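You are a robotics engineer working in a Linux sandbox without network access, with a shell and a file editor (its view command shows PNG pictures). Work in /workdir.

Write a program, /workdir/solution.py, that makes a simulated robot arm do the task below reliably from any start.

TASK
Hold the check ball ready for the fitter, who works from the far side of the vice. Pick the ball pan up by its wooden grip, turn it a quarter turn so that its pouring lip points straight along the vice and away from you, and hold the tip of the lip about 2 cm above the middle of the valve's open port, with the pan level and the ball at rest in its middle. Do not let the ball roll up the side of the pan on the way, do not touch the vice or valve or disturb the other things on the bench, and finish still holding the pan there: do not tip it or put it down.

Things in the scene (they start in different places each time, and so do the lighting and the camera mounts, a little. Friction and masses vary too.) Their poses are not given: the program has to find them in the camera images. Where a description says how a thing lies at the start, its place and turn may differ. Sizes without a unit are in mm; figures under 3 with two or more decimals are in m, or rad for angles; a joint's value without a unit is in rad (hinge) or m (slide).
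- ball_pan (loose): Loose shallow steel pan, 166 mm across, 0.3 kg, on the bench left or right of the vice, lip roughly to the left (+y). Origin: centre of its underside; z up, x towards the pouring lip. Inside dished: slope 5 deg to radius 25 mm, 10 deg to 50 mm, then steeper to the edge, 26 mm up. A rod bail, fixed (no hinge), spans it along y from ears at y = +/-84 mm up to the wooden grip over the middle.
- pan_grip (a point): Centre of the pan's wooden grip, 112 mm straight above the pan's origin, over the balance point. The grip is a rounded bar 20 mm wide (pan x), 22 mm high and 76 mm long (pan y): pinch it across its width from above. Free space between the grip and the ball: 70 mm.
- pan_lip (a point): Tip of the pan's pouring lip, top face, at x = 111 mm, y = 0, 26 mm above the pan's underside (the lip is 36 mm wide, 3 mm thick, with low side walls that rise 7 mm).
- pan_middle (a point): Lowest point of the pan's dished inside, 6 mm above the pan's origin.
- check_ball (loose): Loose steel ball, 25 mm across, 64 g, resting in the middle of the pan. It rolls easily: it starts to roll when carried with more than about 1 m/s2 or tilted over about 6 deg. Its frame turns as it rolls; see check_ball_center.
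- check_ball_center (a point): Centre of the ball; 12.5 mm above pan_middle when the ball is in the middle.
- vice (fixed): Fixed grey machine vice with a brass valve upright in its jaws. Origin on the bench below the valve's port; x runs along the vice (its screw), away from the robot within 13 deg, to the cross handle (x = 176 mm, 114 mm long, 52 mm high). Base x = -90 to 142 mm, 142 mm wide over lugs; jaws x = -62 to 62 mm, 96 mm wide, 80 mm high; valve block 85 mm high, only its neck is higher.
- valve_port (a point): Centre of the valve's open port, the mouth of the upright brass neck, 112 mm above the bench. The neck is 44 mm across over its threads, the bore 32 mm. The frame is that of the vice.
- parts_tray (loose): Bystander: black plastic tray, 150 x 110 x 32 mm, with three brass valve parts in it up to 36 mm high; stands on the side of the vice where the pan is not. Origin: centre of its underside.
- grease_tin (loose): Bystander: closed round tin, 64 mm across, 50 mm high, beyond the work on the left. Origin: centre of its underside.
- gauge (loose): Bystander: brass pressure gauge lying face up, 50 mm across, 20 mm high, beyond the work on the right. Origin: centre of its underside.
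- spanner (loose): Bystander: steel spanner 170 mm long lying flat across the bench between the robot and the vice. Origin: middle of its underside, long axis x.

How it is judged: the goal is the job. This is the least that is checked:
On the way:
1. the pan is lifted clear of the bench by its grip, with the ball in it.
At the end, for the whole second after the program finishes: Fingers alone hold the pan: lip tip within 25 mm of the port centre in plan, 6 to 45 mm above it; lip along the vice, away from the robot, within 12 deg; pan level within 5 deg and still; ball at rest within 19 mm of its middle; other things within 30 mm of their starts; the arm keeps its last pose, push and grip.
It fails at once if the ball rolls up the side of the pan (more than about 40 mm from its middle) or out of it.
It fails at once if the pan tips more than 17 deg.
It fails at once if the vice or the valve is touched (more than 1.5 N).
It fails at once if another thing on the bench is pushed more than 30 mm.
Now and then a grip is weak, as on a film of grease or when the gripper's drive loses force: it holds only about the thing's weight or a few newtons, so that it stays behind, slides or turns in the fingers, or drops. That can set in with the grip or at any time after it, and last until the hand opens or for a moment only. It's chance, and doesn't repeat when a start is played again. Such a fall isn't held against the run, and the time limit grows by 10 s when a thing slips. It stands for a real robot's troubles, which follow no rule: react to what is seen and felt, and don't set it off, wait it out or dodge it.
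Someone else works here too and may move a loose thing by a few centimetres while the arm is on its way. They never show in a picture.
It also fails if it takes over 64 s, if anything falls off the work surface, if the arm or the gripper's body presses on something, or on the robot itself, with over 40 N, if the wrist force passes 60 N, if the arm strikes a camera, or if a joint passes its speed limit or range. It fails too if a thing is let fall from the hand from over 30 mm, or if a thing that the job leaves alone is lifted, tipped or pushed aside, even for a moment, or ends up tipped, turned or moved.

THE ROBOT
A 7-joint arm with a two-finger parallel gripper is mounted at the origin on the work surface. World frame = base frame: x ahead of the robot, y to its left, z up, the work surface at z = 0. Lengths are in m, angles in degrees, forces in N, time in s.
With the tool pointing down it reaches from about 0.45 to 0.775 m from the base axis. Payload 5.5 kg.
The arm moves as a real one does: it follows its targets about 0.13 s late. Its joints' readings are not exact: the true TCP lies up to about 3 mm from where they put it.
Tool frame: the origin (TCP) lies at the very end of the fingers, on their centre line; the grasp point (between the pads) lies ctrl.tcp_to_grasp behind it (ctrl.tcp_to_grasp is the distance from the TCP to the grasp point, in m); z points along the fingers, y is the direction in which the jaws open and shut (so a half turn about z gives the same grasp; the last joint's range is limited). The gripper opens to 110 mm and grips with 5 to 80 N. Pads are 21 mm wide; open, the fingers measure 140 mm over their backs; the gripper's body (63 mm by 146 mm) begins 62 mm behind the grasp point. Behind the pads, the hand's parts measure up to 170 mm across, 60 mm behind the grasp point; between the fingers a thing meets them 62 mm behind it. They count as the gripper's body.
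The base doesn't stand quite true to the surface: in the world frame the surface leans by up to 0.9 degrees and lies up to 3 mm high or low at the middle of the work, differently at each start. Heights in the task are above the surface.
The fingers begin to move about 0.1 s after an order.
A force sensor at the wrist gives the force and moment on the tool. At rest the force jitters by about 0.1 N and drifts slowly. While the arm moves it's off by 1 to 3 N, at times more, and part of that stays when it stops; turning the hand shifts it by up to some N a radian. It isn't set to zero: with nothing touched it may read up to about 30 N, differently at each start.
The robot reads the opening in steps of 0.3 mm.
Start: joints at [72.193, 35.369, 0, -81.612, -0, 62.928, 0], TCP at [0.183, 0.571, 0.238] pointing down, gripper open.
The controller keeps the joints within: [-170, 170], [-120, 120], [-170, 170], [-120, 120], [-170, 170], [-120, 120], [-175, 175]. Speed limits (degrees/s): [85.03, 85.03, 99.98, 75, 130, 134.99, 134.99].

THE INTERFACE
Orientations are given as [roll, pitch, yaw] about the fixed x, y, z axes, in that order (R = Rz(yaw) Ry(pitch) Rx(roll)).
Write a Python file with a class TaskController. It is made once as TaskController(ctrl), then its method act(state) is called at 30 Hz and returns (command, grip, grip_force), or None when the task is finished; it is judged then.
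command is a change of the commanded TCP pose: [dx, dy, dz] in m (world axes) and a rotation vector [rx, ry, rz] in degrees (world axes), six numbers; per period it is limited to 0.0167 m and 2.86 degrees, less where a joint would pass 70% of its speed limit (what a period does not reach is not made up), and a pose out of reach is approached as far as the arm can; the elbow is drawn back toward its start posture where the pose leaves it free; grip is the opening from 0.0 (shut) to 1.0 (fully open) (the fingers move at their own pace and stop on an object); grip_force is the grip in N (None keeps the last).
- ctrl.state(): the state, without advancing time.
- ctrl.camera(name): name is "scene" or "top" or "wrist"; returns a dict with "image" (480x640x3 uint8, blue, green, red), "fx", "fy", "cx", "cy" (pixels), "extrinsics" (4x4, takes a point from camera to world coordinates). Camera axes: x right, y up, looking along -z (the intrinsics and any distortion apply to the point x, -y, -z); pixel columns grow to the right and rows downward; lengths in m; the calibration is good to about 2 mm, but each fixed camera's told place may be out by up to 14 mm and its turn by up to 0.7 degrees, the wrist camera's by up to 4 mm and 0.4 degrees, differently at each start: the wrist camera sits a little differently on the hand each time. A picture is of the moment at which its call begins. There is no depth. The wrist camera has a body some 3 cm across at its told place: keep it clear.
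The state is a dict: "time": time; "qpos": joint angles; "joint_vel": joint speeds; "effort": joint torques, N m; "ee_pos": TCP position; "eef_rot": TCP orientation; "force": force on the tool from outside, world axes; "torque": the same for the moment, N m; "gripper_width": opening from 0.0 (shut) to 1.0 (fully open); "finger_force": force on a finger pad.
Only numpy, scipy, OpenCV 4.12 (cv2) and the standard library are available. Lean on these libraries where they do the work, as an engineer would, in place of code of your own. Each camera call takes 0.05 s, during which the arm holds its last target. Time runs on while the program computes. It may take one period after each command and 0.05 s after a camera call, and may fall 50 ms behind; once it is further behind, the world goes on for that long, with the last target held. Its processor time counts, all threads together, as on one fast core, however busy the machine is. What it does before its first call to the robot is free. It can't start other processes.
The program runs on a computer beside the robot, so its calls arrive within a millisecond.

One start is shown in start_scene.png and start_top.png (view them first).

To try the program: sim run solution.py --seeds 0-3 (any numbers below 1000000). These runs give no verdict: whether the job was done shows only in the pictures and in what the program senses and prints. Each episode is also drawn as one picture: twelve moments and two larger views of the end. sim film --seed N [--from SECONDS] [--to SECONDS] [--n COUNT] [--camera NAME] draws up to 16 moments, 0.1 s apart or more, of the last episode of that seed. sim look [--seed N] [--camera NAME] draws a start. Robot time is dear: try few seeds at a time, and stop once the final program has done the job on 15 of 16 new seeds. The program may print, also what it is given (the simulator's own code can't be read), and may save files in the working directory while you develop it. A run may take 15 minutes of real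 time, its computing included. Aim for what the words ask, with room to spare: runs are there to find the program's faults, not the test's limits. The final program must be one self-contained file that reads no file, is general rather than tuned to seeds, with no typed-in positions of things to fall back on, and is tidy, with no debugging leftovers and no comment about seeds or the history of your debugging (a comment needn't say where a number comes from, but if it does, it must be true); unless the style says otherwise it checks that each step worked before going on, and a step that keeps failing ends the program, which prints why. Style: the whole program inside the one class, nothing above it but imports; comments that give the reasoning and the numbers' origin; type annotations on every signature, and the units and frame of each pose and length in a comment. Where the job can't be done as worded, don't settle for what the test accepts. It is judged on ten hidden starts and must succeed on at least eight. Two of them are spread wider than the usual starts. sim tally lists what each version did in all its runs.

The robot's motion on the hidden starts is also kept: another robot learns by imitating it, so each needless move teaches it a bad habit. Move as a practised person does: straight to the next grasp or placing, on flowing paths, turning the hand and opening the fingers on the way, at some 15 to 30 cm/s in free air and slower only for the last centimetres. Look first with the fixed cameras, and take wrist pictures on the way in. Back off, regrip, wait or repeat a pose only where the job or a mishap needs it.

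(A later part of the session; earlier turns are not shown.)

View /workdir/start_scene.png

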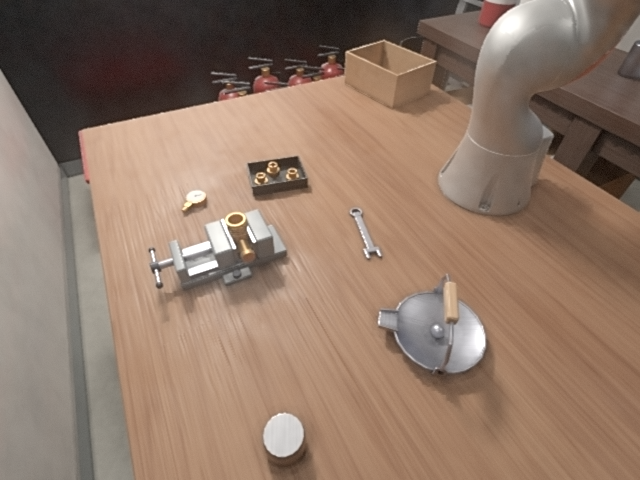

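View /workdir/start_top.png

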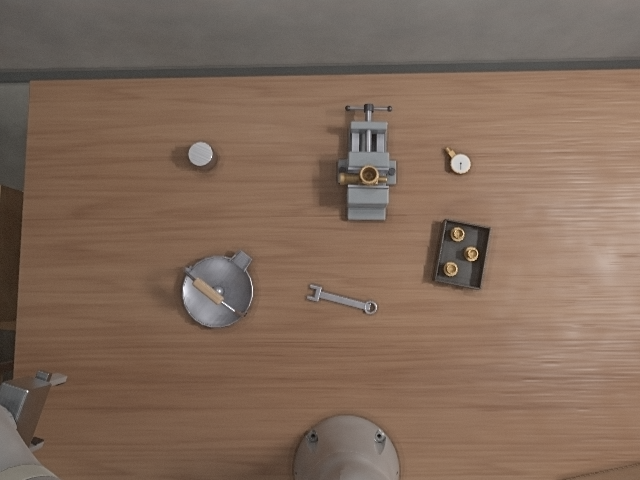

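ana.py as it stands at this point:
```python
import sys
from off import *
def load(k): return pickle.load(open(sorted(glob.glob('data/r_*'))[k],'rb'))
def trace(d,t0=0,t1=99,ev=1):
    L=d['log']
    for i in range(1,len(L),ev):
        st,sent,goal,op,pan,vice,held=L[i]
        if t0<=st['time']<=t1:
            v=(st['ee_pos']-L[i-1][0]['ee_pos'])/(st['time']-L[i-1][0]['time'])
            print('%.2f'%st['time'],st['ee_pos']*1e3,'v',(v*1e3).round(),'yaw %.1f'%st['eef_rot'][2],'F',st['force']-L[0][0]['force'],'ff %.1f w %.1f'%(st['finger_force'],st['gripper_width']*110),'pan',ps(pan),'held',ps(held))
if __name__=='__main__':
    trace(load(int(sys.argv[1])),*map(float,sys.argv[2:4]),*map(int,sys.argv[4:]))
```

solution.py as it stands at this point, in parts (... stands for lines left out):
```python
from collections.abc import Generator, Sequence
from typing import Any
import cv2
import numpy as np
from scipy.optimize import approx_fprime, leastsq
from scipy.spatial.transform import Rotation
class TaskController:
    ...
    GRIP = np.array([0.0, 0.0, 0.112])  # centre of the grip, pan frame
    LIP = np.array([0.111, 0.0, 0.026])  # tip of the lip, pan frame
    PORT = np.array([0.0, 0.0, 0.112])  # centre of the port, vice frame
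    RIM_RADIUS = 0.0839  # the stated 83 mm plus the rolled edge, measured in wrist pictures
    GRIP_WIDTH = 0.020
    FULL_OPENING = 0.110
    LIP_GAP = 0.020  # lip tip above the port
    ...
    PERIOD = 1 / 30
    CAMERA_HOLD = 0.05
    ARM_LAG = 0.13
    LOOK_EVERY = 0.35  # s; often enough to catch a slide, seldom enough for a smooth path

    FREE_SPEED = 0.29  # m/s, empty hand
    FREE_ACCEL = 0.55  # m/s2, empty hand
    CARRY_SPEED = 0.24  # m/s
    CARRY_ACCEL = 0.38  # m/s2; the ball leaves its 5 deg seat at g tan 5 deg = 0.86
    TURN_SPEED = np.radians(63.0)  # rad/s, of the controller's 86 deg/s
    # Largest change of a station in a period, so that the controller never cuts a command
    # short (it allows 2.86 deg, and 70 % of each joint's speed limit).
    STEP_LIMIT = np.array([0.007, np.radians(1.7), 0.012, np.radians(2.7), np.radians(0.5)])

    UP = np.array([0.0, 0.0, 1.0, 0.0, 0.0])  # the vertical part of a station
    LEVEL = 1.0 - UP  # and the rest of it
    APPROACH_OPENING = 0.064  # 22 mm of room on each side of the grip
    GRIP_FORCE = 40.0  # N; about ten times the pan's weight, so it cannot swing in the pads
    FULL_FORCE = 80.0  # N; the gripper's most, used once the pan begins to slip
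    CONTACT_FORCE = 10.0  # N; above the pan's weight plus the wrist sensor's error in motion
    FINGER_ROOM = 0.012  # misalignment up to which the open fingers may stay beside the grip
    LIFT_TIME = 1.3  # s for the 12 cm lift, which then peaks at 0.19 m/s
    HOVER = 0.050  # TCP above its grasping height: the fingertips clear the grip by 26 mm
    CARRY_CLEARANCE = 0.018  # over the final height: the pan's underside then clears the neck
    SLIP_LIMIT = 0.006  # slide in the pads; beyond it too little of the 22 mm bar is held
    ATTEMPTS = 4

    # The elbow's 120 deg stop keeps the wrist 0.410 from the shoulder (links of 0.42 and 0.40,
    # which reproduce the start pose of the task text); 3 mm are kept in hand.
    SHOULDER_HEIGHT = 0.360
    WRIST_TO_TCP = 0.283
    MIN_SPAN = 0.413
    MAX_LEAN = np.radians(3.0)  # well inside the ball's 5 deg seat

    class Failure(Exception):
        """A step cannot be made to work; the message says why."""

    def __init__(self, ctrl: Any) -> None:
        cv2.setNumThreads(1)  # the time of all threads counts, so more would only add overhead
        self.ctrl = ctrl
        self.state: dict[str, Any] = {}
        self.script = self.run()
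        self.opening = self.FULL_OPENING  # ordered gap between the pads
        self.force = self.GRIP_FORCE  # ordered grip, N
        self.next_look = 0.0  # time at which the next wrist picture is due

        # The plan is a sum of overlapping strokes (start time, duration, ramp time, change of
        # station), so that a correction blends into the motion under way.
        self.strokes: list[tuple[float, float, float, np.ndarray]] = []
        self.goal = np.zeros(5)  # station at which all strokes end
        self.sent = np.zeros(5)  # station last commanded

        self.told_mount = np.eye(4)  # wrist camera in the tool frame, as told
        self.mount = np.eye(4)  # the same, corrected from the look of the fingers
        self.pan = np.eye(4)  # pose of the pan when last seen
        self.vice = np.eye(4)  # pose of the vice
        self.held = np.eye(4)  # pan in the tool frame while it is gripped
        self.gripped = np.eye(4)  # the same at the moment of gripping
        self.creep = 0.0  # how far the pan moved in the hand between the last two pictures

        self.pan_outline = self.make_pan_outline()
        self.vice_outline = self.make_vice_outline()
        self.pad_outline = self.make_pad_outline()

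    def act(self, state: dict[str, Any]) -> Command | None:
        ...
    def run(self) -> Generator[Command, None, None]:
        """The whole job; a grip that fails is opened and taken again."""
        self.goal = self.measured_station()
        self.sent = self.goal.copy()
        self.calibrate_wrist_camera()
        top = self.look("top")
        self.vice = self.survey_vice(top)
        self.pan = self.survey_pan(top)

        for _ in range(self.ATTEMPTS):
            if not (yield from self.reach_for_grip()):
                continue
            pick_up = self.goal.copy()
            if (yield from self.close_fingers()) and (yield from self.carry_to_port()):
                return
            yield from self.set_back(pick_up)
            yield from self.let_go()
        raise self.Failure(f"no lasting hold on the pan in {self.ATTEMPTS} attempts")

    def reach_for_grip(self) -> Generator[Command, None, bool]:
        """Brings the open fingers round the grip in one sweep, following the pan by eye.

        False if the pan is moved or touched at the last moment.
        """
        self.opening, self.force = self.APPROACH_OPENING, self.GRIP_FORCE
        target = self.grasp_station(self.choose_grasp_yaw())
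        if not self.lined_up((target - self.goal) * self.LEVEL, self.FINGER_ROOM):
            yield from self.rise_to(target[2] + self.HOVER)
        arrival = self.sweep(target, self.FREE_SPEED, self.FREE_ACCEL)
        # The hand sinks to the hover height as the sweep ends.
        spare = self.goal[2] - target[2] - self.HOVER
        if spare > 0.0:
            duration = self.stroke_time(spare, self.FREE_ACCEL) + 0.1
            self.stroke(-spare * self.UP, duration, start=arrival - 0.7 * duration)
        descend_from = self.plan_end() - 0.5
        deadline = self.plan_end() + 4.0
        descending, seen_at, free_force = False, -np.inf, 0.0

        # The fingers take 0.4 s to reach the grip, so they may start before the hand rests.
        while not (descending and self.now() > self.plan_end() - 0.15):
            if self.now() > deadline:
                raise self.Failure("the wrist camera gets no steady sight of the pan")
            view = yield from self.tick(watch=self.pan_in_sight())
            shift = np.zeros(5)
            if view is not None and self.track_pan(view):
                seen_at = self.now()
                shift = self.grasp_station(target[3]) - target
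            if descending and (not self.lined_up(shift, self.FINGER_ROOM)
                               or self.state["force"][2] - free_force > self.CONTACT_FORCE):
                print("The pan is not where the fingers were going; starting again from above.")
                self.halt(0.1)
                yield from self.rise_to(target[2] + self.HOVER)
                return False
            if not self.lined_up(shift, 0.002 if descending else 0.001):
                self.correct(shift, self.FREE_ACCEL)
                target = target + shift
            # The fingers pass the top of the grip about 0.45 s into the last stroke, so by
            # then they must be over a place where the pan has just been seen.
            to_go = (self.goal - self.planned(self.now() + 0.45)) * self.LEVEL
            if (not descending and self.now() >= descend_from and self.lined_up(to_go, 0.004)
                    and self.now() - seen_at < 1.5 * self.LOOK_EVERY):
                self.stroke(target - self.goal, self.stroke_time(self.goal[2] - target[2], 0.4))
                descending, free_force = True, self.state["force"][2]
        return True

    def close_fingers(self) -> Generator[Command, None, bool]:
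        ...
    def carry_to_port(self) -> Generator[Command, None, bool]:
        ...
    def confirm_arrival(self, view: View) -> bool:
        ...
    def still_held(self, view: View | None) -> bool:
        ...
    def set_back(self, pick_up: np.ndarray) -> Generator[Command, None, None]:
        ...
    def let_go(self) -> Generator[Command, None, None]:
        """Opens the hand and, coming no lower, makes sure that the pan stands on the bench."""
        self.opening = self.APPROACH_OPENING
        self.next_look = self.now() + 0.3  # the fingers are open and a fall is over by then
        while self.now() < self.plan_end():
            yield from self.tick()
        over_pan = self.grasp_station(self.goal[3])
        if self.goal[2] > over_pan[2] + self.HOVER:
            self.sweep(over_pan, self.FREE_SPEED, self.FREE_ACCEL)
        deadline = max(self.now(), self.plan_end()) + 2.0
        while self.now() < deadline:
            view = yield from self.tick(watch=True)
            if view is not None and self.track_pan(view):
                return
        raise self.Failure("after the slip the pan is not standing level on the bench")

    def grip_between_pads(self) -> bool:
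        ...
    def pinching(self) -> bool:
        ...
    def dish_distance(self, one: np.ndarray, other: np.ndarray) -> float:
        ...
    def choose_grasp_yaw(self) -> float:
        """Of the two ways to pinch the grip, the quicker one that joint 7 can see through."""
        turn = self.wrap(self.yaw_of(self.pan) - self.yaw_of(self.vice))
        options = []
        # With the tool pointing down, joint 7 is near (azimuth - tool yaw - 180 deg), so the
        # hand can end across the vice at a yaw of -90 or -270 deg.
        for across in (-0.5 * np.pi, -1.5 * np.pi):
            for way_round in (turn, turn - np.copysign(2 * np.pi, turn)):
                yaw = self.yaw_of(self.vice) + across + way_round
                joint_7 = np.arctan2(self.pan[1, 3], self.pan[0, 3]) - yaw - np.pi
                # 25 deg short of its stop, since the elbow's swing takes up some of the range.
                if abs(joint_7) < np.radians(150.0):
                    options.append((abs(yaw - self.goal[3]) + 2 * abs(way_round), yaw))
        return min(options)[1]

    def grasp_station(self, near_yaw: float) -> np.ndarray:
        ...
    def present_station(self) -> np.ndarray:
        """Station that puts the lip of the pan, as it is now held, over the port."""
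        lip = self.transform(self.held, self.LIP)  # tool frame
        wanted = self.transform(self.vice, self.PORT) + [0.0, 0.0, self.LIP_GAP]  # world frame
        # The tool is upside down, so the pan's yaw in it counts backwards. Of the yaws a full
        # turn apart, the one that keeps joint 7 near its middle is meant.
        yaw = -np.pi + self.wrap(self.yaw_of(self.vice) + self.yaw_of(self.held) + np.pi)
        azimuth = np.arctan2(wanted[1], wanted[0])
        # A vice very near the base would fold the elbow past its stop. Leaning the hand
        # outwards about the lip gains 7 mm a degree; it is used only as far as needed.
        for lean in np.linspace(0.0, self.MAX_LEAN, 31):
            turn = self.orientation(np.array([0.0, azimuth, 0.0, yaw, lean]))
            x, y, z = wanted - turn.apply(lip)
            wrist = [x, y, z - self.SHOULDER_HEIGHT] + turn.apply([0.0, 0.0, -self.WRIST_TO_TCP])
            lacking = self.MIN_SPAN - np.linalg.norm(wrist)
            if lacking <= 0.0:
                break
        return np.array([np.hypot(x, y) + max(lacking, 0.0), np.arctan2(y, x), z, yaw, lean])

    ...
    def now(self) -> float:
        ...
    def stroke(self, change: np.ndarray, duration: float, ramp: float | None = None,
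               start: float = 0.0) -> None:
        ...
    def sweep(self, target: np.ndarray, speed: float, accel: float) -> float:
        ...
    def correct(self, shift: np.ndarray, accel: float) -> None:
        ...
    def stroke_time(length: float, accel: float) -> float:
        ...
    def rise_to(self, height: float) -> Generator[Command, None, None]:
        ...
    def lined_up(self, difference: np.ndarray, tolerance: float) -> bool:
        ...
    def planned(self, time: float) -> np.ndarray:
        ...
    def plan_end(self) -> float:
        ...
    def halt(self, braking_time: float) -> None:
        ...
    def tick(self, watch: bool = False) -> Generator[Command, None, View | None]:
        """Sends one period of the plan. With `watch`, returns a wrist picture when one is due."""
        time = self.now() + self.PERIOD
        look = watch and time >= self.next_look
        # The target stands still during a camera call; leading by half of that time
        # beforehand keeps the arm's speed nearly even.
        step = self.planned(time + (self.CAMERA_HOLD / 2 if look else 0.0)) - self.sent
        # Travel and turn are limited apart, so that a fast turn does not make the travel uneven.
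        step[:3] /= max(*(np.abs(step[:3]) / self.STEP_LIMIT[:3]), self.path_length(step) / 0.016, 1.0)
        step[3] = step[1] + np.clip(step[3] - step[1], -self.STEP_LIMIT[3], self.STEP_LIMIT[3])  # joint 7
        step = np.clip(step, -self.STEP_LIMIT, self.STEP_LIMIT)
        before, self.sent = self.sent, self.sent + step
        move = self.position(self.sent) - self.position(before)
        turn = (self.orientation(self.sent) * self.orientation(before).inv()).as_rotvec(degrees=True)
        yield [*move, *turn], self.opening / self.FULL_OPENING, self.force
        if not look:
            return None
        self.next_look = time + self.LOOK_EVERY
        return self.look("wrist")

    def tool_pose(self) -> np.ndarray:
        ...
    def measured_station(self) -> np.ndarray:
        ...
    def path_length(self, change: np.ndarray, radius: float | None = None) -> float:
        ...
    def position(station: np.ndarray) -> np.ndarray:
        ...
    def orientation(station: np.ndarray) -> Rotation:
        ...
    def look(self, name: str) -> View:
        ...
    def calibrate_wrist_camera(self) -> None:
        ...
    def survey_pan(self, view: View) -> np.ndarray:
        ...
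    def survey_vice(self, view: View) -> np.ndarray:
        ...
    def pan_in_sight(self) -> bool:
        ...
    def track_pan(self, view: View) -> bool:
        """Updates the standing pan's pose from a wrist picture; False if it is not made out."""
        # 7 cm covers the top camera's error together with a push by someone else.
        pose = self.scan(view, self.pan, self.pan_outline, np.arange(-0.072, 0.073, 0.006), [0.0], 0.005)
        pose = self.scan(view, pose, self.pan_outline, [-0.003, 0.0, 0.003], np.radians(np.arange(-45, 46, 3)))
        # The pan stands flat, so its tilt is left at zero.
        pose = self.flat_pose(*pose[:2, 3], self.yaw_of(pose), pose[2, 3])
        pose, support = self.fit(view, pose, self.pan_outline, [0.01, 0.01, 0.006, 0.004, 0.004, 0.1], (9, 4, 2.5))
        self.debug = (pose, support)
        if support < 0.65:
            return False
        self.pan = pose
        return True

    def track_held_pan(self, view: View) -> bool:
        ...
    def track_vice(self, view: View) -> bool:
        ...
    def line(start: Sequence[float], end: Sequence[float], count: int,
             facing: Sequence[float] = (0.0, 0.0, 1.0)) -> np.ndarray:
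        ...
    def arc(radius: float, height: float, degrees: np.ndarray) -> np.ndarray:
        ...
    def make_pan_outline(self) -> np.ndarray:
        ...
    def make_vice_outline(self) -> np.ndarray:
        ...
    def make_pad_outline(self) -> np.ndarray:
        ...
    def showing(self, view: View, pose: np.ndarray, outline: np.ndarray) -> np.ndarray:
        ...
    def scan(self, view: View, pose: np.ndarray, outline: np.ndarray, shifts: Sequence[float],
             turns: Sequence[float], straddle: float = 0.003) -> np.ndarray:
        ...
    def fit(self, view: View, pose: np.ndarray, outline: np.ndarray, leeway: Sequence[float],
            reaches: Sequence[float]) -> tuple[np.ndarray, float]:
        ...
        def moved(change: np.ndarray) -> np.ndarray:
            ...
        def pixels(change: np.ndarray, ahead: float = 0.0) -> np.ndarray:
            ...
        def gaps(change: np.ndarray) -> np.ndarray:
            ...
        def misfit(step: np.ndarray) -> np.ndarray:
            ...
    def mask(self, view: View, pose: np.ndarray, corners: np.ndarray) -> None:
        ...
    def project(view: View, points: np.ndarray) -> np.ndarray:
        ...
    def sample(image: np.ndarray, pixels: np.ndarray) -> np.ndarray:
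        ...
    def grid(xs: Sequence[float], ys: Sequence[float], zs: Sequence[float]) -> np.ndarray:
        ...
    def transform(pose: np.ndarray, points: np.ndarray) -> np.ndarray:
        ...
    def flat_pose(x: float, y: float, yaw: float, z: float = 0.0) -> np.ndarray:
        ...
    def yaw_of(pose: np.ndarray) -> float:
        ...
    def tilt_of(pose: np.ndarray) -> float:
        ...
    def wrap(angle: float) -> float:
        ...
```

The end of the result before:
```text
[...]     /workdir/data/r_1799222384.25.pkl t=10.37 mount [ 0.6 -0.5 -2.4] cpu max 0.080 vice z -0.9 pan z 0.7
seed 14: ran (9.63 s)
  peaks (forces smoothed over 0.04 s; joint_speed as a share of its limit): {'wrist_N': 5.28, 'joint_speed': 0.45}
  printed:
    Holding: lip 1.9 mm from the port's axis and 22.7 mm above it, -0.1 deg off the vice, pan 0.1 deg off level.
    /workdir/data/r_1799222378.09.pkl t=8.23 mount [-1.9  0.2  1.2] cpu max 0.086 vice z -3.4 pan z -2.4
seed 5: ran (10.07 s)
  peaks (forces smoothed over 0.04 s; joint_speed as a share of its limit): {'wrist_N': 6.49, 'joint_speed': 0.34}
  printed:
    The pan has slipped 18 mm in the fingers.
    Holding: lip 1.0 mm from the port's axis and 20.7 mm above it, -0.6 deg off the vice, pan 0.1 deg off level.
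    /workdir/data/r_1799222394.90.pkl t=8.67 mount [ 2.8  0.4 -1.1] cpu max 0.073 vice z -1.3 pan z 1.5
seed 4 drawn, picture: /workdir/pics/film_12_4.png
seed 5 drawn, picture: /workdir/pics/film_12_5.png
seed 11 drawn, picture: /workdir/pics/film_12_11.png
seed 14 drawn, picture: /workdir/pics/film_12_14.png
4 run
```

```bash
cd /workdir; python3 ana.py -1 3.2 7 2 | cut -c1-200; python3 replay.py -4 -3 -2 -1 | grep True; cat > scn.py <<'E'
from ana import *
def scn(k):
    d=load(k); T=TC(C()); sc=d['scene']; u=T.project(sc,T.transform(d['log'][-1][5],np.array([[-.05,0,.13]])))[0]
    return cv2.resize(cv2.getRectSubPix(sc['image'],(160,120),tuple(u.astype(float))),None,fx=3,fy=3,interpolation=cv2.INTER_CUBIC)
if __name__=='__main__':
    n=int(sys.argv[1]); o=[scn(k) for k in range(-n,0)]
    while len(o)%4: o.append(o[0]*0)
    cv2.imwrite('s.png',np.vstack([np.hstack(o[i:i+4]) for i in range(0,len(o),4)]))
E
python3 scn.py 4
```

View /workdir/z.png

View /workdir/s.png

View /workdir/m.png

```text
3.25 [398.9 378.7 101.2] v [-2. -1.  1.] yaw -102.3 F [-0.4  0.3 -2.5] ff 30.6 w 19.9 pan [398.5 378.8   1.4   0.    0.  -12.8] held [  0.2   0.5  99.8 179.9  -0.  -89.5]
3.32 [398.9 378.6 101.6] v [-0. -0.  8.] yaw -102.3 F [-0.2 -0.3 -2.8] ff 29.0 w 19.9 pan [398.5 378.8   1.4   0.    0.  -12.8] held [  0.2   0.5  99.8 179.9  -0.  -89.5]
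3.38 [398.9 378.6 102.9] v [-0. -0. 23.] yaw -102.3 F [-0.1 -0.  -3. ] ff 29.0 w 19.9 pan [398.5 378.8   1.4   0.    0.  -12.8] held [  0.2   0.5  99.8 179.9  -0.  -89.5]
3.45 [398.9 378.6 105.4] v [-0. -0. 43.] yaw -102.3 F [-0.5 -0.5 -3.5] ff 29.0 w 19.9 pan [398.5 378.8   1.4   0.    0.  -12.8] held [  0.2   0.5  99.8 179.9  -0.  -89.5]
3.52 [398.9 378.6 109.5] v [ 0. -0. 68.] yaw -102.3 F [ 0.5  0.1 -3.9] ff 29.0 w 19.9 pan [398.5 378.8   1.4   0.    0.  -12.8] held [  0.2   0.5  99.8 179.9  -0.  -89.5]
3.58 [398.9 378.6 115.5] v [ 0.  0. 96.] yaw -102.3 F [ 0.4 -0.4 -3.9] ff 28.9 w 19.6 pan [398.5 378.8   1.4   0.    0.  -12.8] held [  0.2   0.5  99.8 179.9  -0.  -89.5]
3.70 [399.1 378.7 130.9] v [  2.   1. 141.] yaw -102.3 F [0.9 0.9 2.2] ff 0.0 w 8.9 pan [398.3 378.7   1.4   0.    0.  -13.1] held [  0.2   0.6 117.5 179.9  -0.2 -89.2]
3.77 [399.  378.7 139.9] v [ -2.  -0. 141.] yaw -102.3 F [ 0.3 -1.   0.4] ff 0.0 w 2.3 pan [398.3 378.7   1.4   0.    0.  -13.1] held [  0.2   0.6 117.5 179.9  -0.2 -89.2]
3.83 [399.2 378.9 147.6] v [ 2.  2. 99.] yaw -102.3 F [ 0.5 -0.6  1.7] ff 0.0 w 16.4 pan [398.3 378.7   1.4   0.    0.  -13.1] held [  0.2   0.6 117.5 179.9  -0.2 -89.2]
3.90 [399.2 378.9 151. ] v [-1. -1. 40.] yaw -102.3 F [0.1 0.2 0.6] ff 0.0 w 40.9 pan [398.3 378.7   1.4   0.    0.  -13.1] held [  0.2   0.6 117.5 179.9  -0.2 -89.2]
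3.97 [399.  378.8 152.3] v [-3. -0. 13.] yaw -102.4 F [ 0.1 -0.1  0.6] ff 0.0 w 58.1 pan [398.3 378.7   1.4   0.    0.  -13.1] held [  0.2   0.6 117.5 179.9  -0.2 -89.2]
4.08 [398.7 378.7 152.8] v [-3. -1.  3.] yaw -102.8 F [ 0.2 -0.2  0.1] ff 0.0 w 63.6 pan [398.4 378.9   1.5   0.    0.3 -13.2] held [  0.2   0.6 117.5 179.9  -0.2 -89.2]
4.15 [398.5 378.7 152.9] v [-2.  0.  1.] yaw -102.9 F [-0.1 -0.3 -0. ] ff 0.0 w 63.9 pan [398.4 378.9   1.5   0.    0.3 -13.2] held [  0.2   0.6 117.5 179.9  -0.2 -89.2]
4.22 [398.4 378.7 152.9] v [-1. -0.  0.] yaw -103.1 F [ 0.1 -0.2  0.1] ff 0.0 w 63.9 pan [398.4 378.9   1.5   0.    0.3 -13.2] held [  0.2   0.6 117.5 179.9  -0.2 -89.2]
4.28 [398.5 378.7 152.9] v [ 2. -1. -1.] yaw -103.1 F [ 0.1 -0.1  0.2] ff 0.0 w 63.9 pan [398.4 378.9   1.5   0.    0.3 -13.2] held [  0.2   0.6 117.5 179.9  -0.2 -89.2]
4.35 [398.6 378.7 152.7] v [ 2.  1. -3.] yaw -103.2 F [ 0.1 -0.1  0.2] ff 0.0 w 63.9 pan [398.4 378.8   1.4   0.    0.2 -13.1] held [  0.2   0.6 117.5 179.9  -0.2 -89.2]
4.47 [398.9 378.7 152. ] v [ 2. -0. -6.] yaw -103.2 F [0.  0.1 0.3] ff 0.0 w 63.9 pan [398.4 378.8   1.4   0.    0.2 -13.1] held [  0.2   0.6 117.5 179.9  -0.2 -89.2]
4.53 [398.9 378.7 151.5] v [ 1. -0. -9.] yaw -103.2 F [-0.2 -0.2  0.3] ff 0.0 w 63.9 pan [398.4 378.8   1.4   0.    0.2 -13.1] held [  0.2   0.6 117.5 179.9  -0.2 -89.2]
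4.60 [399.  378.7 150.6] v [  1.   0. -16.] yaw -103.2 F [ 0.3 -0.1  0.5] ff 0.0 w 63.9 pan [398.4 378.8   1.4   0.    0.2 -13.1] held [  0.2   0.6 117.5 179.9  -0.2 -89.2]
4.67 [399.  378.7 148.9] v [  0.   0. -30.] yaw -103.2 F [0.4 0.1 0.5] ff 0.0 w 63.9 pan [398.4 378.8   1.4   0.    0.2 -13.1] held [  0.2   0.6 117.5 179.9  -0.2 -89.2]
4.78 [399.  378.7 142.1] v [ -0.  -0. -65.] yaw -103.2 F [-1.  -0.7 -1. ] ff 0.0 w 63.9 pan [398.4 378.9   1.4   0.    0.3 -13.2] held [  0.2   0.6 117.5 179.9  -0.2 -89.2]
4.85 [399.1 378.8 137.1] v [  2.   2. -85.] yaw -103.2 F [-0.9  0.8  0.8] ff 0.0 w 63.9 pan [398.4 378.9   1.4   0.    0.3 -13.2] held [  0.2   0.6 117.5 179.9  -0.2 -89.2]
4.92 [399.1 378.8 130.2] v [  -0.   -0. -107.] yaw -103.2 F [-0.2  0.4 -0.6] ff 0.0 w 63.9 pan [398.4 378.9   1.4   0.    0.3 -13.2] held [  0.2   0.6 117.5 179.9  -0.2 -89.2]
4.98 [399.  378.7 122.8] v [  -0.   -0. -109.] yaw -103.2 F [-0.6  0.2 -0.2] ff 0.0 w 63.9 pan [398.4 378.9   1.4   0.    0.3 -13.2] held [  0.2   0.6 117.5 179.9  -0.2 -89.2]
5.05 [399.  378.7 116. ] v [ -0.  -0. -98.] yaw -103.2 F [-0.2  0.8 -0.9] ff 0.0 w 63.9 pan [398.3 378.8   1.2   0.    0.2 -13.3] held [  0.2   0.6 117.5 179.9  -0.2 -89.2]
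5.17 [398.9 378.6 106.8] v [ -1.  -1. -58.] yaw -103.2 F [ 0.6 -0.2  0.1] ff 0.0 w 63.9 pan [398.3 378.8   1.2   0.    0.2 -13.3] held [  0.2   0.6 117.5 179.9  -0.2 -89.2]
5.23 [398.9 378.6 103.8] v [  0.  -0. -41.] yaw -103.2 F [ 0.2 -0.1 -0.5] ff 0.0 w 63.9 pan [398.3 378.8   1.2   0.    0.2 -13.3] held [  0.2   0.6 117.5 179.9  -0.2 -89.2]
5.30 [398.9 378.6 102.1] v [  0.   0. -21.] yaw -103.2 F [ 0.3 -0.3 -0.8] ff 0.0 w 59.0 pan [398.3 378.8   1.2   0.    0.2 -13.3] held [  0.2   0.6 117.5 179.9  -0.2 -89.2]
5.37 [398.9 378.7 101.4] v [ 0.  0. -8.] yaw -103.2 F [ 0.1 -0.1 -0.3] ff 0.0 w 51.8 pan [398.3 378.8   1.2   0.    0.2 -13.3] held [  0.2   0.6 117.5 179.9  -0.2 -89.2]
5.43 [398.9 378.7 101.1] v [ 0.  0. -3.] yaw -103.2 F [ 0.2 -0.1 -0. ] ff 0.0 w 44.0 pan [398.3 378.8   1.2   0.    0.2 -13.3] held [  0.2   0.6 117.5 179.9  -0.2 -89.2]
5.50 [398.9 378.7 101. ] v [ 0.  0. -1.] yaw -103.2 F [ 0.3 -0.1 -0.1] ff 0.0 w 36.0 pan [398.3 378.8   1.2   0.    0.2 -13.3] held [  0.2   0.6 117.5 179.9  -0.2 -89.2]
5.57 [399.  378.7 101. ] v [ 0.  0. -0.] yaw -103.2 F [ 0.2 -0.4 -0.1] ff 0.0 w 27.9 pan [398.3 378.8   1.2   0.    0.2 -13.3] held [  0.2   0.6 117.5 179.9  -0.2 -89.2]
5.63 [398.9 378.7 101. ] v [-0. -0. -0.] yaw -103.2 F [-0.9  0.2  1.2] ff 5.4 w 20.1 pan [398.3 378.8   1.2   0.    0.2 -13.3] held [  0.2   0.6 117.5 179.9  -0.2 -89.2]
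5.75 [399.  378.7 101. ] v [ 0. -0.  0.] yaw -103.2 F [ 0.6 -0.3  0.1] ff 39.8 w 19.9 pan [398.5 378.7   1.5   0.    0.1 -13.6] held [  0.3   0.5  99.5 179.9  -0.1 -89.6]
5.82 [399.  378.7 101. ] v [-0. -0.  0.] yaw -103.2 F [ 0.3 -0.3 -0.7] ff 39.8 w 19.9 pan [398.5 378.7   1.5   0.    0.1 -13.6] held [  0.3   0.5  99.5 179.9  -0.1 -89.6]
5.88 [398.9 378.6 101.1] v [-1. -1.  3.] yaw -103.2 F [ 0.3 -0.2 -4.6] ff 39.8 w 19.9 pan [398.5 378.7   1.5   0.    0.1 -13.6] held [  0.3   0.5  99.5 179.9  -0.1 -89.6]
5.95 [398.8 378.6 101.8] v [-1. -1. 14.] yaw -103.2 F [-0.1 -0.2 -4.8] ff 39.8 w 19.9 pan [398.5 378.7   1.5   0.    0.1 -13.6] held [  0.3   0.5  99.5 179.9  -0.1 -89.6]
6.02 [398.8 378.6 103.7] v [-0. -1. 32.] yaw -103.2 F [ 0.1 -0.  -5.4] ff 39.8 w 19.9 pan [398.5 378.7   1.5   0.    0.1 -13.6] held [  0.3   0.5  99.5 179.9  -0.1 -89.6]
6.08 [398.8 378.5 107. ] v [-0. -0. 56.] yaw -103.2 F [ 0.5 -0.1 -5.4] ff 39.8 w 19.9 pan [398.5 378.7   1.5   0.    0.1 -13.6] held [  0.3   0.5  99.5 179.9  -0.1 -89.6]
6.15 [398.8 378.5 112. ] v [ 0. -0. 82.] yaw -103.2 F [ 0.   0.3 -5.6] ff 39.8 w 19.9 pan [398.5 378.7   1.5   0.    0.1 -13.6] held [  0.3   0.5  99.5 179.9  -0.1 -89.6]
6.22 [398.8 378.5 118.8] v [  1.   0. 110.] yaw -103.2 F [-0.4  0.1 -5.7] ff 39.8 w 19.9 pan [398.5 378.7   1.5   0.    0.1 -13.6] held [  0.2   0.5  99.5 180.   -0.2 -89.6]
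6.33 [398.9 378.7 134.9] v [  1.   1. 130.] yaw -103.2 F [-0.3  0.1 -7.7] ff 39.8 w 19.9 pan [398.5 378.7   1.5   0.    0.1 -13.6] held [  0.2   0.5  99.5 180.   -0.2 -89.6]
6.40 [398.9 378.6 145.8] v [  1.  -1. 173.] yaw -103.2 F [-0.1  0.  -5.5] ff 39.8 w 19.9 pan [398.5 378.7   1.5   0.    0.1 -13.6] held [  0.2   0.5  99.5 180.   -0.2 -89.6]
6.47 [399.1 378.4 158. ] v [  4.  -3. 185.] yaw -103.2 F [ 0.4 -0.4 -5. ] ff 39.8 w 19.9 pan [398.5 378.7   1.5   0.    0.1 -13.6] held [  0.2   0.5  99.5 180.   -0.2 -89.6]
6.53 [399.6 377.8 170.3] v [  9. -11. 184.] yaw -103.2 F [ 0.2  0.3 -5.4] ff 39.8 w 19.9 pan [398.5 378.7   1.5   0.    0.1 -13.6] held [  0.2   0.5  99.5 180.   -0.2 -89.6]
6.65 [401.8 374.7 190.8] v [ 22. -31. 175.] yaw -103.1 F [1.9 0.2 0.2] ff 39.8 w 19.9 pan [398.5 378.7   1.5   0.    0.1 -13.6] held [  0.2   0.5  99.6 179.9  -0.1 -89.6]
6.72 [403.5 371.9 199.6] v [ 29. -50. 131.] yaw -103.0 F [-1.4  0.8 -2.8] ff 39.8 w 19.9 pan [398.5 378.7   1.5   0.    0.1 -13.6] held [  0.2   0.5  99.6 179.9  -0.1 -89.6]
6.78 [406.4 367.4 207.8] v [ 47. -73. 116.] yaw -102.8 F [-1.2  0.5 -3.3] ff 39.8 w 19.9 pan [398.5 378.7   1.5   0.    0.1 -13.6] held [  0.2   0.5  99.6 179.9  -0.1 -89.6]
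6.85 [410.1 361.5 214.1] v [ 58. -93.  87.] yaw -102.7 F [ 0.3  1.5 -4.1] ff 39.8 w 19.9 pan [398.5 378.7   1.5   0.    0.1 -13.6] held [  0.2   0.5  99.6 179.9  -0.1 -89.6]
6.92 [414.5 354.2 218.5] v [  69. -114.   60.] yaw -102.4 F [-0.4  1.1 -3.7] ff 39.8 w 19.9 pan [398.5 378.7   1.5   0.    0.1 -13.6] held [  0.1   0.4  99.5 180.   -0.2 -89.5]
5.78 held [   0.5   -0.5   98.9 -179.8   -0.2   89.9] 0.94 True [563.   61.8   0.1  -0.   -0.    8.9] 0.76 0.034
6.13 held [   0.4   -0.5   99.4 -179.9   -0.1   89.8] 0.94 True [562.8  61.1   0.1   0.    0.    9.1] 0.78 0.022
6.48 held [   0.3   -0.4   99.7 -179.8   -0.1   89.7] 0.94 True [562.7  60.   -0.    0.    0.    8.6] 0.64 0.033
7.18 held [   0.2   -0.4  100.  -179.8    0.1   89.8] 0.95 True [562.   58.5  -1.    0.   -0.    8.7] 0.67 0.033
7.53 held [   0.2   -0.2   99.8 -179.9    0.    89.8] 0.89 True [562.1  58.4  -1.1   0.   -0.    8.6] 0.81 0.029
7.88 held [   0.2   -0.2   99.8 -179.9    0.1   89.8] 0.89 True [563.6  58.5  -2.3   0.   -0.    8.8] 0.75 0.031
8.23 held [   0.2   -0.2   99.5 -179.9    0.    89.8] 0.89 True [563.9  58.7  -3.4   0.   -0.    8.7] 0.81 0.030
7.57 held [   0.9    0.9  100.7 -179.8    0.5   89.9] 0.98 True [646.5 -64.7  -0.3   0.   -0.  -11. ] 0.71 0.027
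7.92 held [   1.5    0.8  100.8 -179.9    0.3   90.2] 0.97 True [646.4 -64.3  -0.2   0.   -0.  -10.4] 0.72 0.042
8.27 held [   1.1    0.5  100.6 -179.8    0.3   90. ] 0.87 True [646.4 -64.4  -0.    0.   -0.  -10.5] 0.68 0.037
8.62 held [   0.9    0.4  100.  -179.8    0.2   90. ] 0.81 True [646.4 -64.5   0.2   0.   -0.  -10.4] 0.61 0.036
9.67 held [   0.5    0.1   99.6 -179.9    0.3   90. ] 0.85 True [645.7 -63.9   0.1   0.   -0.  -10.2] 0.81 0.037
10.02 held [   0.3    0.1   99.9 -179.9    0.2   89.7] 0.83 True [646.4 -63.8  -0.5   0.   -0.  -10.1] 0.84 0.037
10.37 held [   0.3    0.2  100.  -179.9    0.3   89.8] 0.86 True [646.7 -64.   -0.9   0.   -0.  -10.1] 0.97 0.037
5.42 held [   0.2   -0.9   98.9 -179.7   -0.4   89.6] 0.85 True [477.7 -69.8  -0.5  -0.   -0.  -11.9] 0.64 0.036
5.77 held [  -0.    -1.    98.5 -179.7   -0.5   89.5] 0.88 True [478.  -70.5  -1.3  -0.   -0.  -12.5] 0.71 0.028
6.12 held [  -0.1   -1.1   98.5 -179.8   -0.5   89.6] 0.92 True [478.1 -70.8  -1.8  -0.    0.  -12.2] 0.65 0.029
6.47 held [  -0.2   -1.1   98.4 -179.8   -0.4   89.5] 0.88 True [477.8 -72.   -1.5  -0.    0.  -12.5] 0.57 0.028
6.82 held [  -0.2   -1.1   98.3 -179.8   -0.5   89.4] 0.89 True [478.2 -71.6  -1.6  -0.    0.  -12.7] 0.83 0.023
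7.17 held [  -0.2   -1.2   98.4 -179.8   -0.4   89.4] 0.91 True [479.8 -69.7  -3.1  -0.    0.  -12.7] 0.95 0.029
7.52 held [  -0.2   -1.1   98.4 -179.8   -0.5   89.4] 0.92 True [480.1 -69.8  -3.5  -0.    0.  -12.8] 0.95 0.021
7.62 held [  0.1   0.5  99.5 179.9  -0.  -89.5] 0.95 True [596.1 125.1  -0.   -0.   -0.   -6.4] 0.64 0.027
7.97 held [  0.2   0.5  99.5 179.9  -0.1 -89.6] 0.95 True [597.2 120.4  -0.7  -0.    0.   -6.1] 0.77 0.032
8.32 held [  0.1   0.5  99.5 179.9  -0.  -89.5] 0.97 True [597.1 119.9  -1.2  -0.    0.   -5.8] 0.84 0.022
8.67 held [  0.1   0.4  99.5 179.9  -0.  -89.6] 0.97 True [597.1 119.7  -1.3  -0.    0.   -5.4] 0.85 0.022
```

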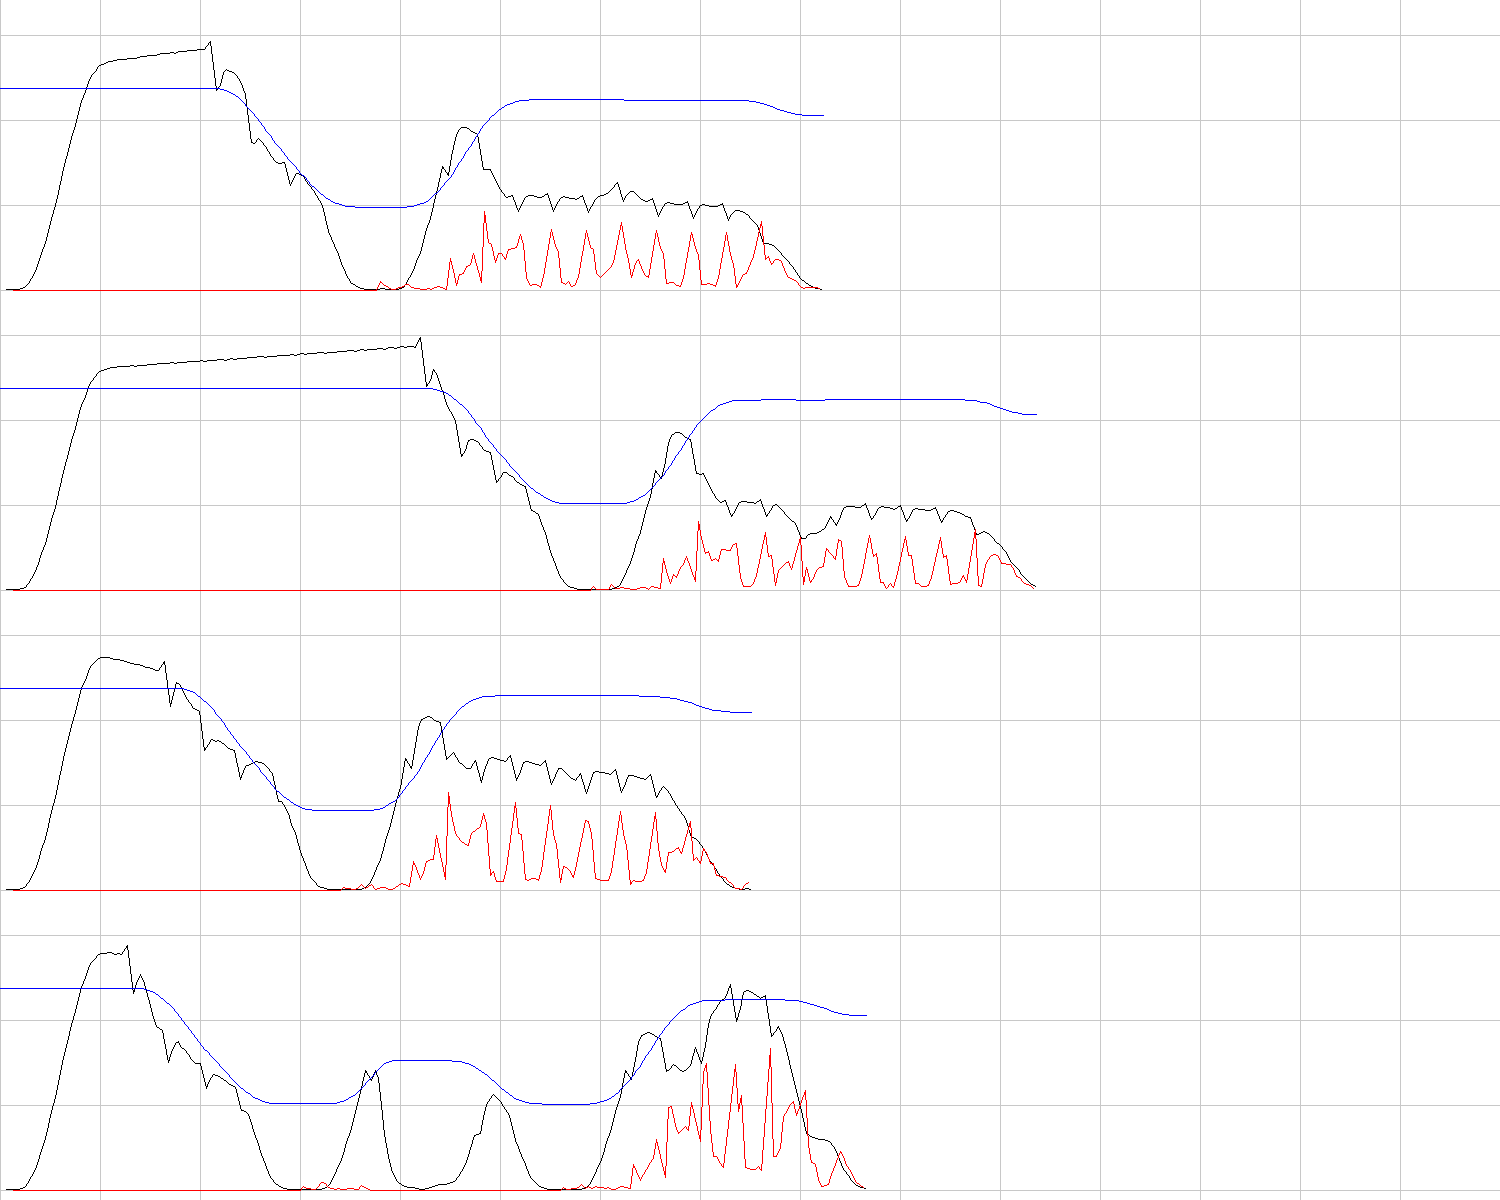

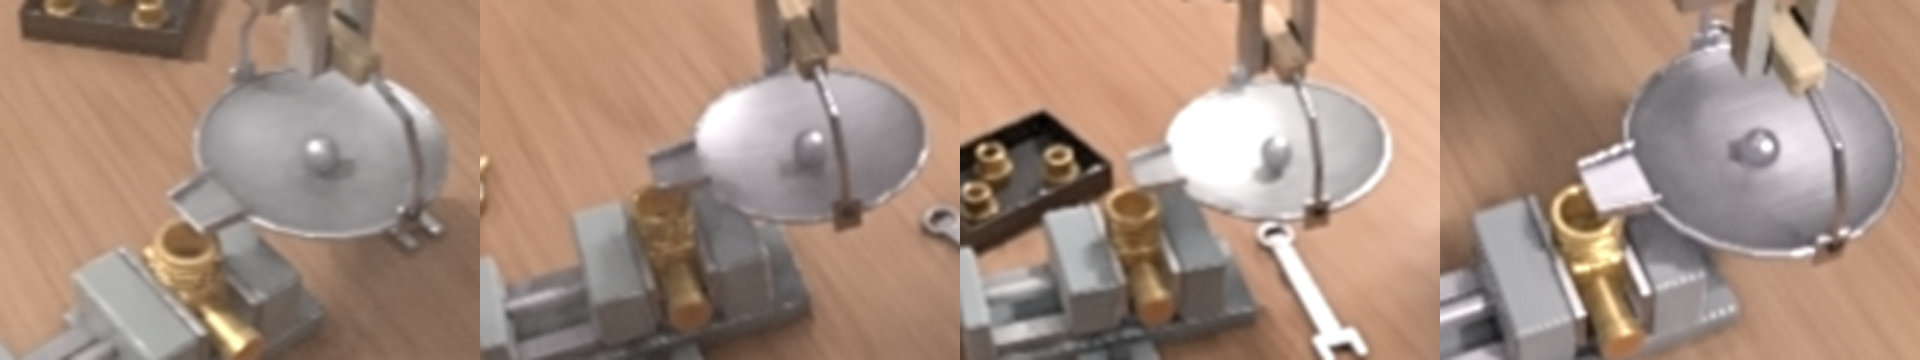

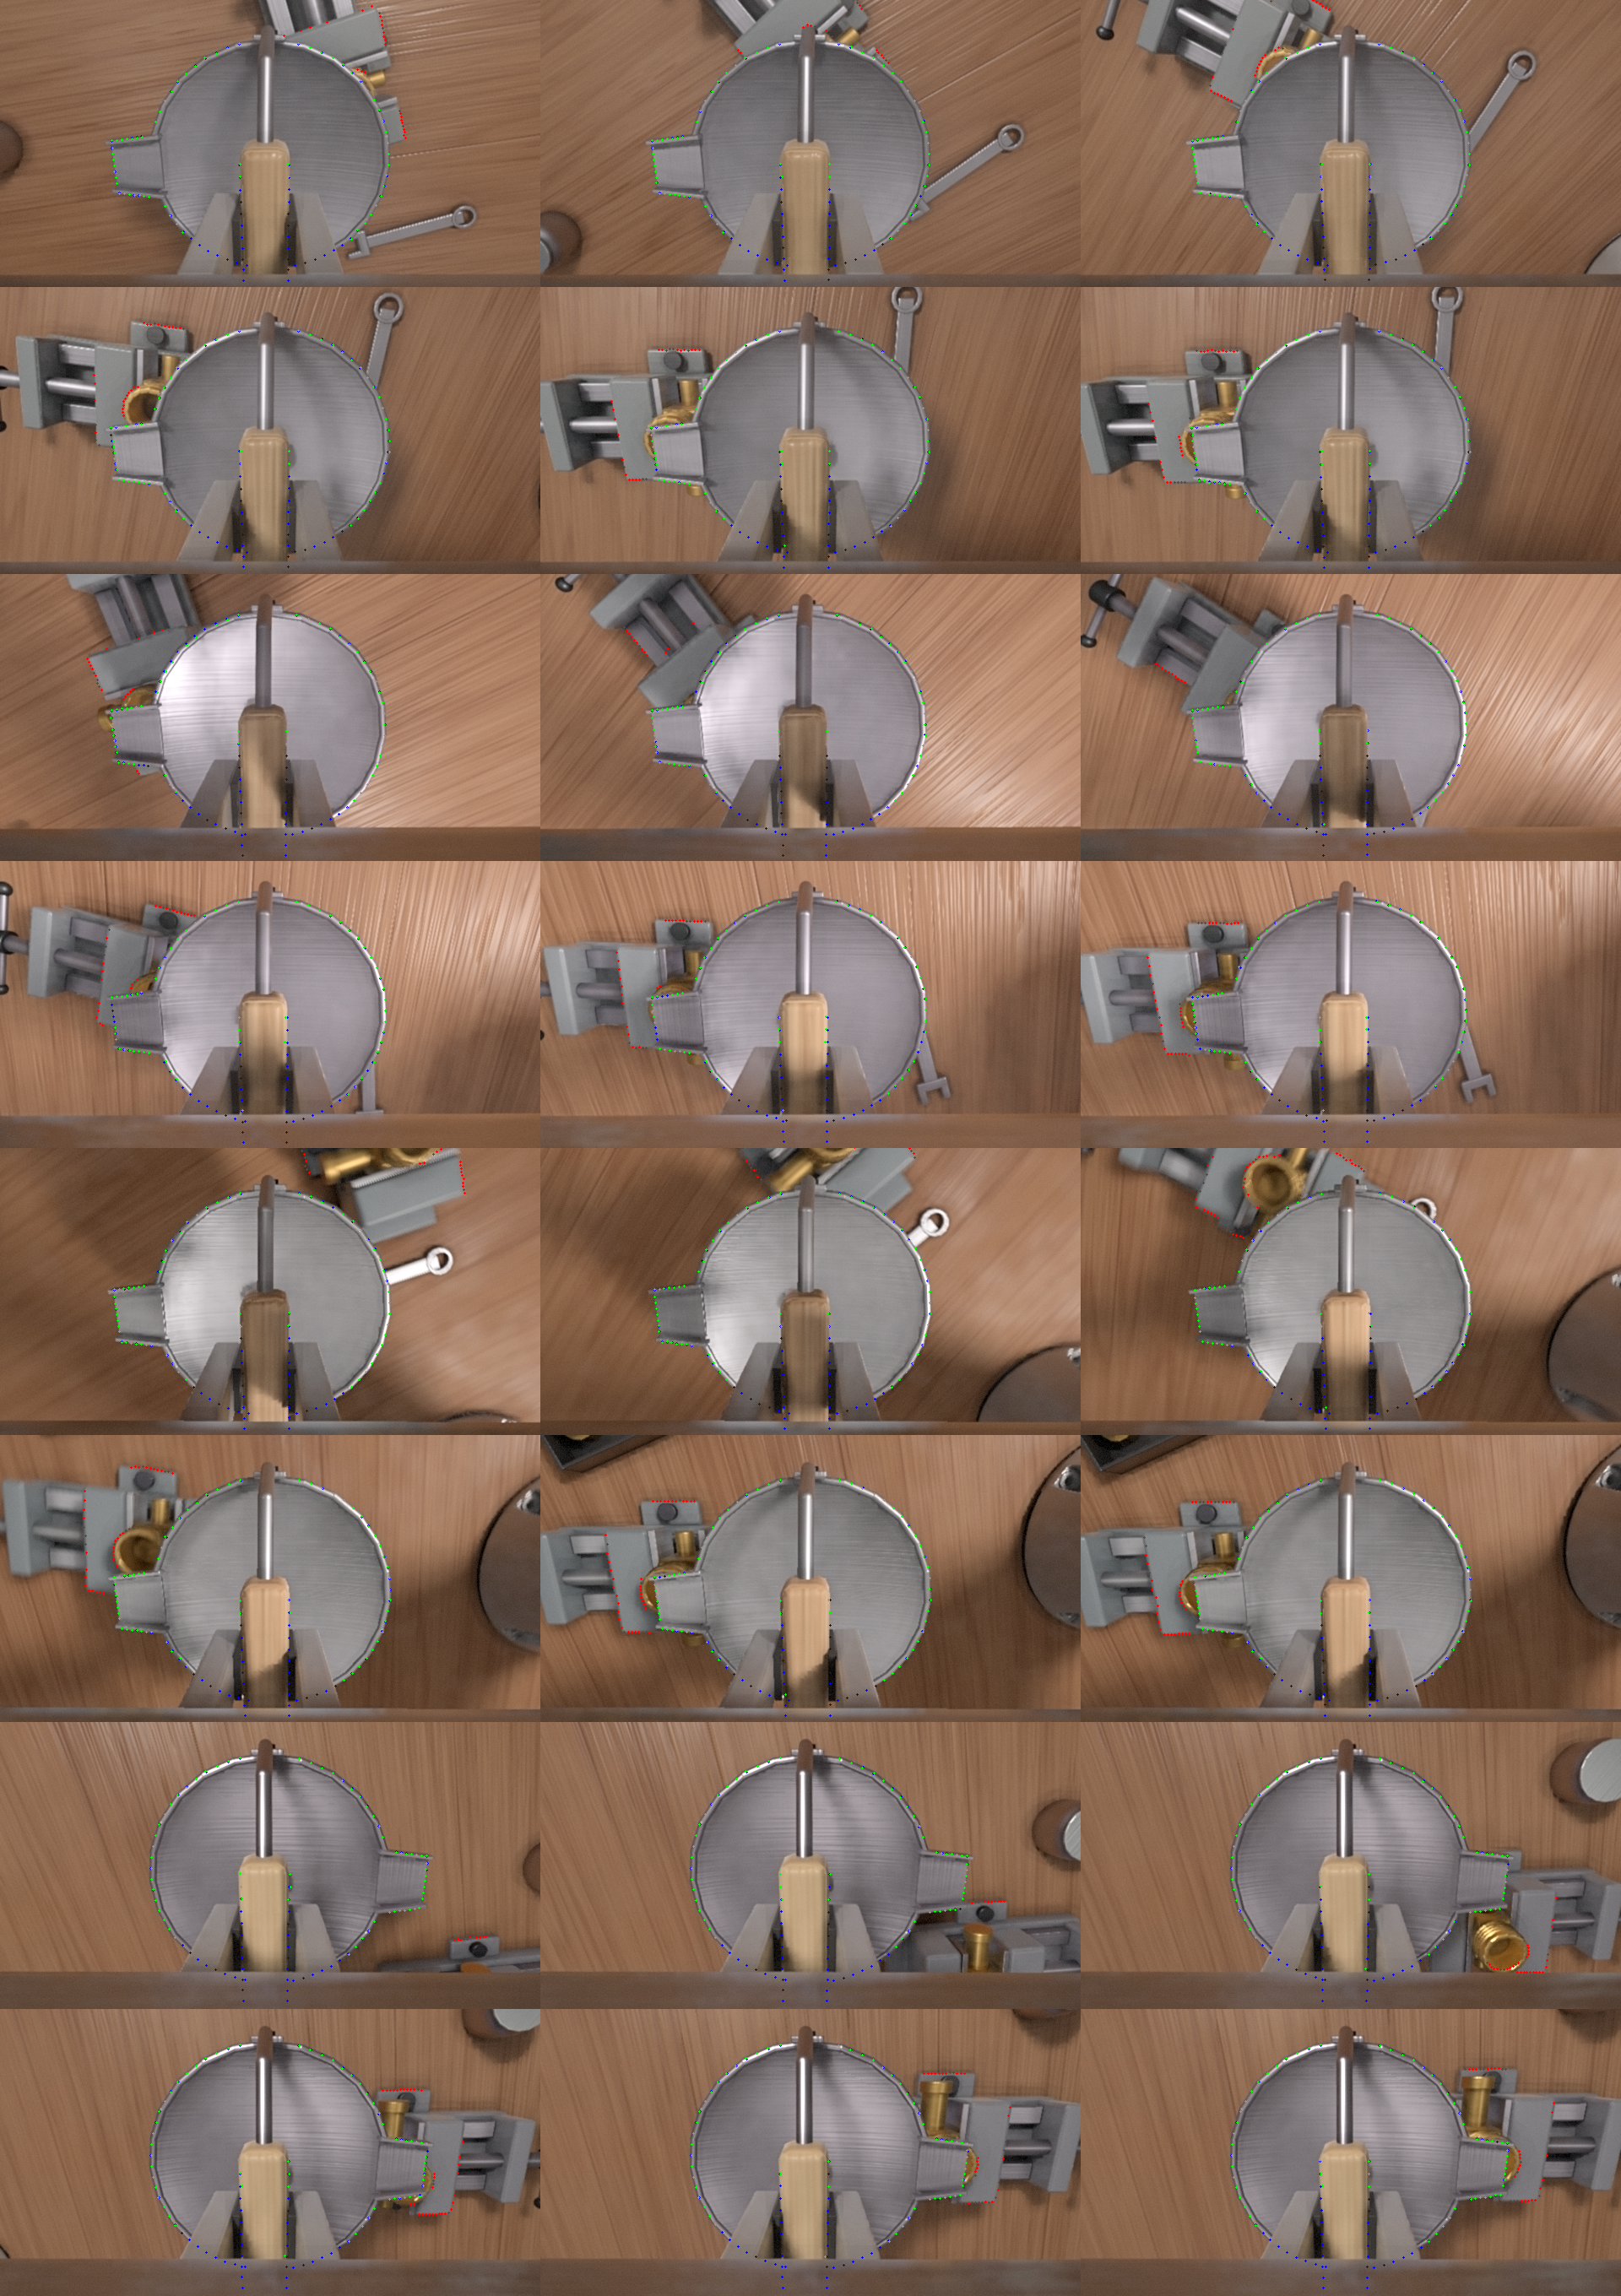

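```bash
cd /workdir; python3 - <<'E'
s=open('solution.py').read()
def rep(a,b,n=1):
    global s
    assert s.count(a)==n,(s.count(a),a); s=s.replace(a,b)
rep("MAX_LEAN = np.radians(3.0)  # well inside the ball's 5 deg seat","MAX_LEAN = np.radians(2.5)  # half the slope of the ball's seat")
rep("self.MAX_LEAN, 31)","self.MAX_LEAN, 26)")
rep('''                # 25 deg short of its stop, since the elbow's swing takes up some of the range.
                if abs(joint_7) < np.radians(150.0):
                    options.append((abs(yaw - self.goal[3]) + 2 * abs(way_round), yaw))
''','''                # Turning with the pan counts most. These weights keep joint 7 within 140 deg.
                cost = abs(joint_7) + 0.8 * abs(yaw - self.goal[3]) + 2 * abs(way_round)
                options.append((cost, yaw))
''')
rep("the quicker one that joint 7 can see through","the one with less turning and joint 7 in mid range")
rep("if spare > 0.0:","if spare > 0.015:")
rep("descending, seen_at, free_force = False, -np.inf, 0.0","descending, free_force = False, 0.0")
rep("                seen_at = self.now()\n","")
rep("self.now() - seen_at <","self.now() - self.pan_seen_at <")
rep("        self.pan = pose\n","        self.pan, self.pan_seen_at = pose, self.now()\n")
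rep("        self.vice = np.eye(4) ","        self.pan_seen_at = -np.inf  # when the wrist camera last saw it standing, s\n        self.vice = np.eye(4) ")
rep('''        # 7 cm covers the top camera's error together with a push by someone else.''','''        # 10 cm covers the top camera's error together with a push by someone else.''')
rep("np.arange(-0.072, 0.073, 0.006)","np.arange(-0.096, 0.1, 0.006)")
rep('''        if self.goal[2] > over_pan[2] + self.HOVER:
''','''        if (self.goal[2] > over_pan[2] + self.HOVER
                and not self.lined_up((over_pan - self.goal) * self.LEVEL, self.FINGER_ROOM)):
''')
rep('''        for _ in range(self.ATTEMPTS):''','''        for _ in range(self.ATTEMPTS):''')
rep('''        # Travel and turn are limited''','''        # Travel and turn are limited''')
rep("CARRY_SPEED = 0.24","CARRY_SPEED = 0.22")
open('solution.py','w').write(s)
E
cat > inj.py <<'E'

_Dev=TaskController
class TaskController(_Dev):
    t0=None
    def act(s,st):
        if s.t0 is None and st['finger_force']>10: s.t0=st['time']
        dt=-1 if s.t0 is None else st['time']-s.t0
        if MODE=='slack' and AT<dt<AT+.15: st=dict(st,finger_force=2.0)
        r=super().act(st)
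        if r and MODE=='drop' and AT<dt<AT+.25: r=(r[0],.25,r[2])
        return r
    def survey_pan(s,v):
        p=super().survey_pan(v)
        if MODE=='slack': p=p@s.flat_pose(.04,-.045,.35)
        return p
E
mk(){ (cat solution.py devtail.py; echo "MODE='$1'; AT=$2"; cat inj.py) > devinj.py; }
mk slack 2.2; sim run devinj.py --seeds 2; mk drop 1.6; sim run devinj.py --seeds 6
```

```text
seed 2: ran (16.98 s)
  peaks (forces smoothed over 0.04 s; joint_speed as a share of its limit): {'wrist_N': 5.3, 'joint_speed': 0.51}
  printed:
    The grip has gone slack.
    Holding: lip 1.7 mm from the port's axis and 21.4 mm above it, 0.9 deg off the vice, pan 0.2 deg off level.
    /workdir/data/r_1799222524.71.pkl t=15.58 mount [-3.1 -0.1 -0.2] cpu max 0.077 vice z -1.5 pan z -4.4
seed 2 drawn, picture: /workdir/pics/film_13_2.png
1 run
seed 6: ran (10.75 s)
  peaks (forces smoothed over 0.04 s; joint_speed as a share of its limit): {'wrist_N': 5.24, 'joint_speed': 0.52}
  printed:
    The pan has slipped 18 mm in the fingers.
    Holding: lip 1.2 mm from the port's axis and 20.4 mm above it, 0.4 deg off the vice, pan 0.3 deg off level.
    /workdir/data/r_1799222568.26.pkl t=9.35 mount [-0.3  0.6  3.4] cpu max 0.070 vice z 0.2 pan z 1.2
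seed 6 drawn, picture: /workdir/pics/film_14_6.png
1 run
```

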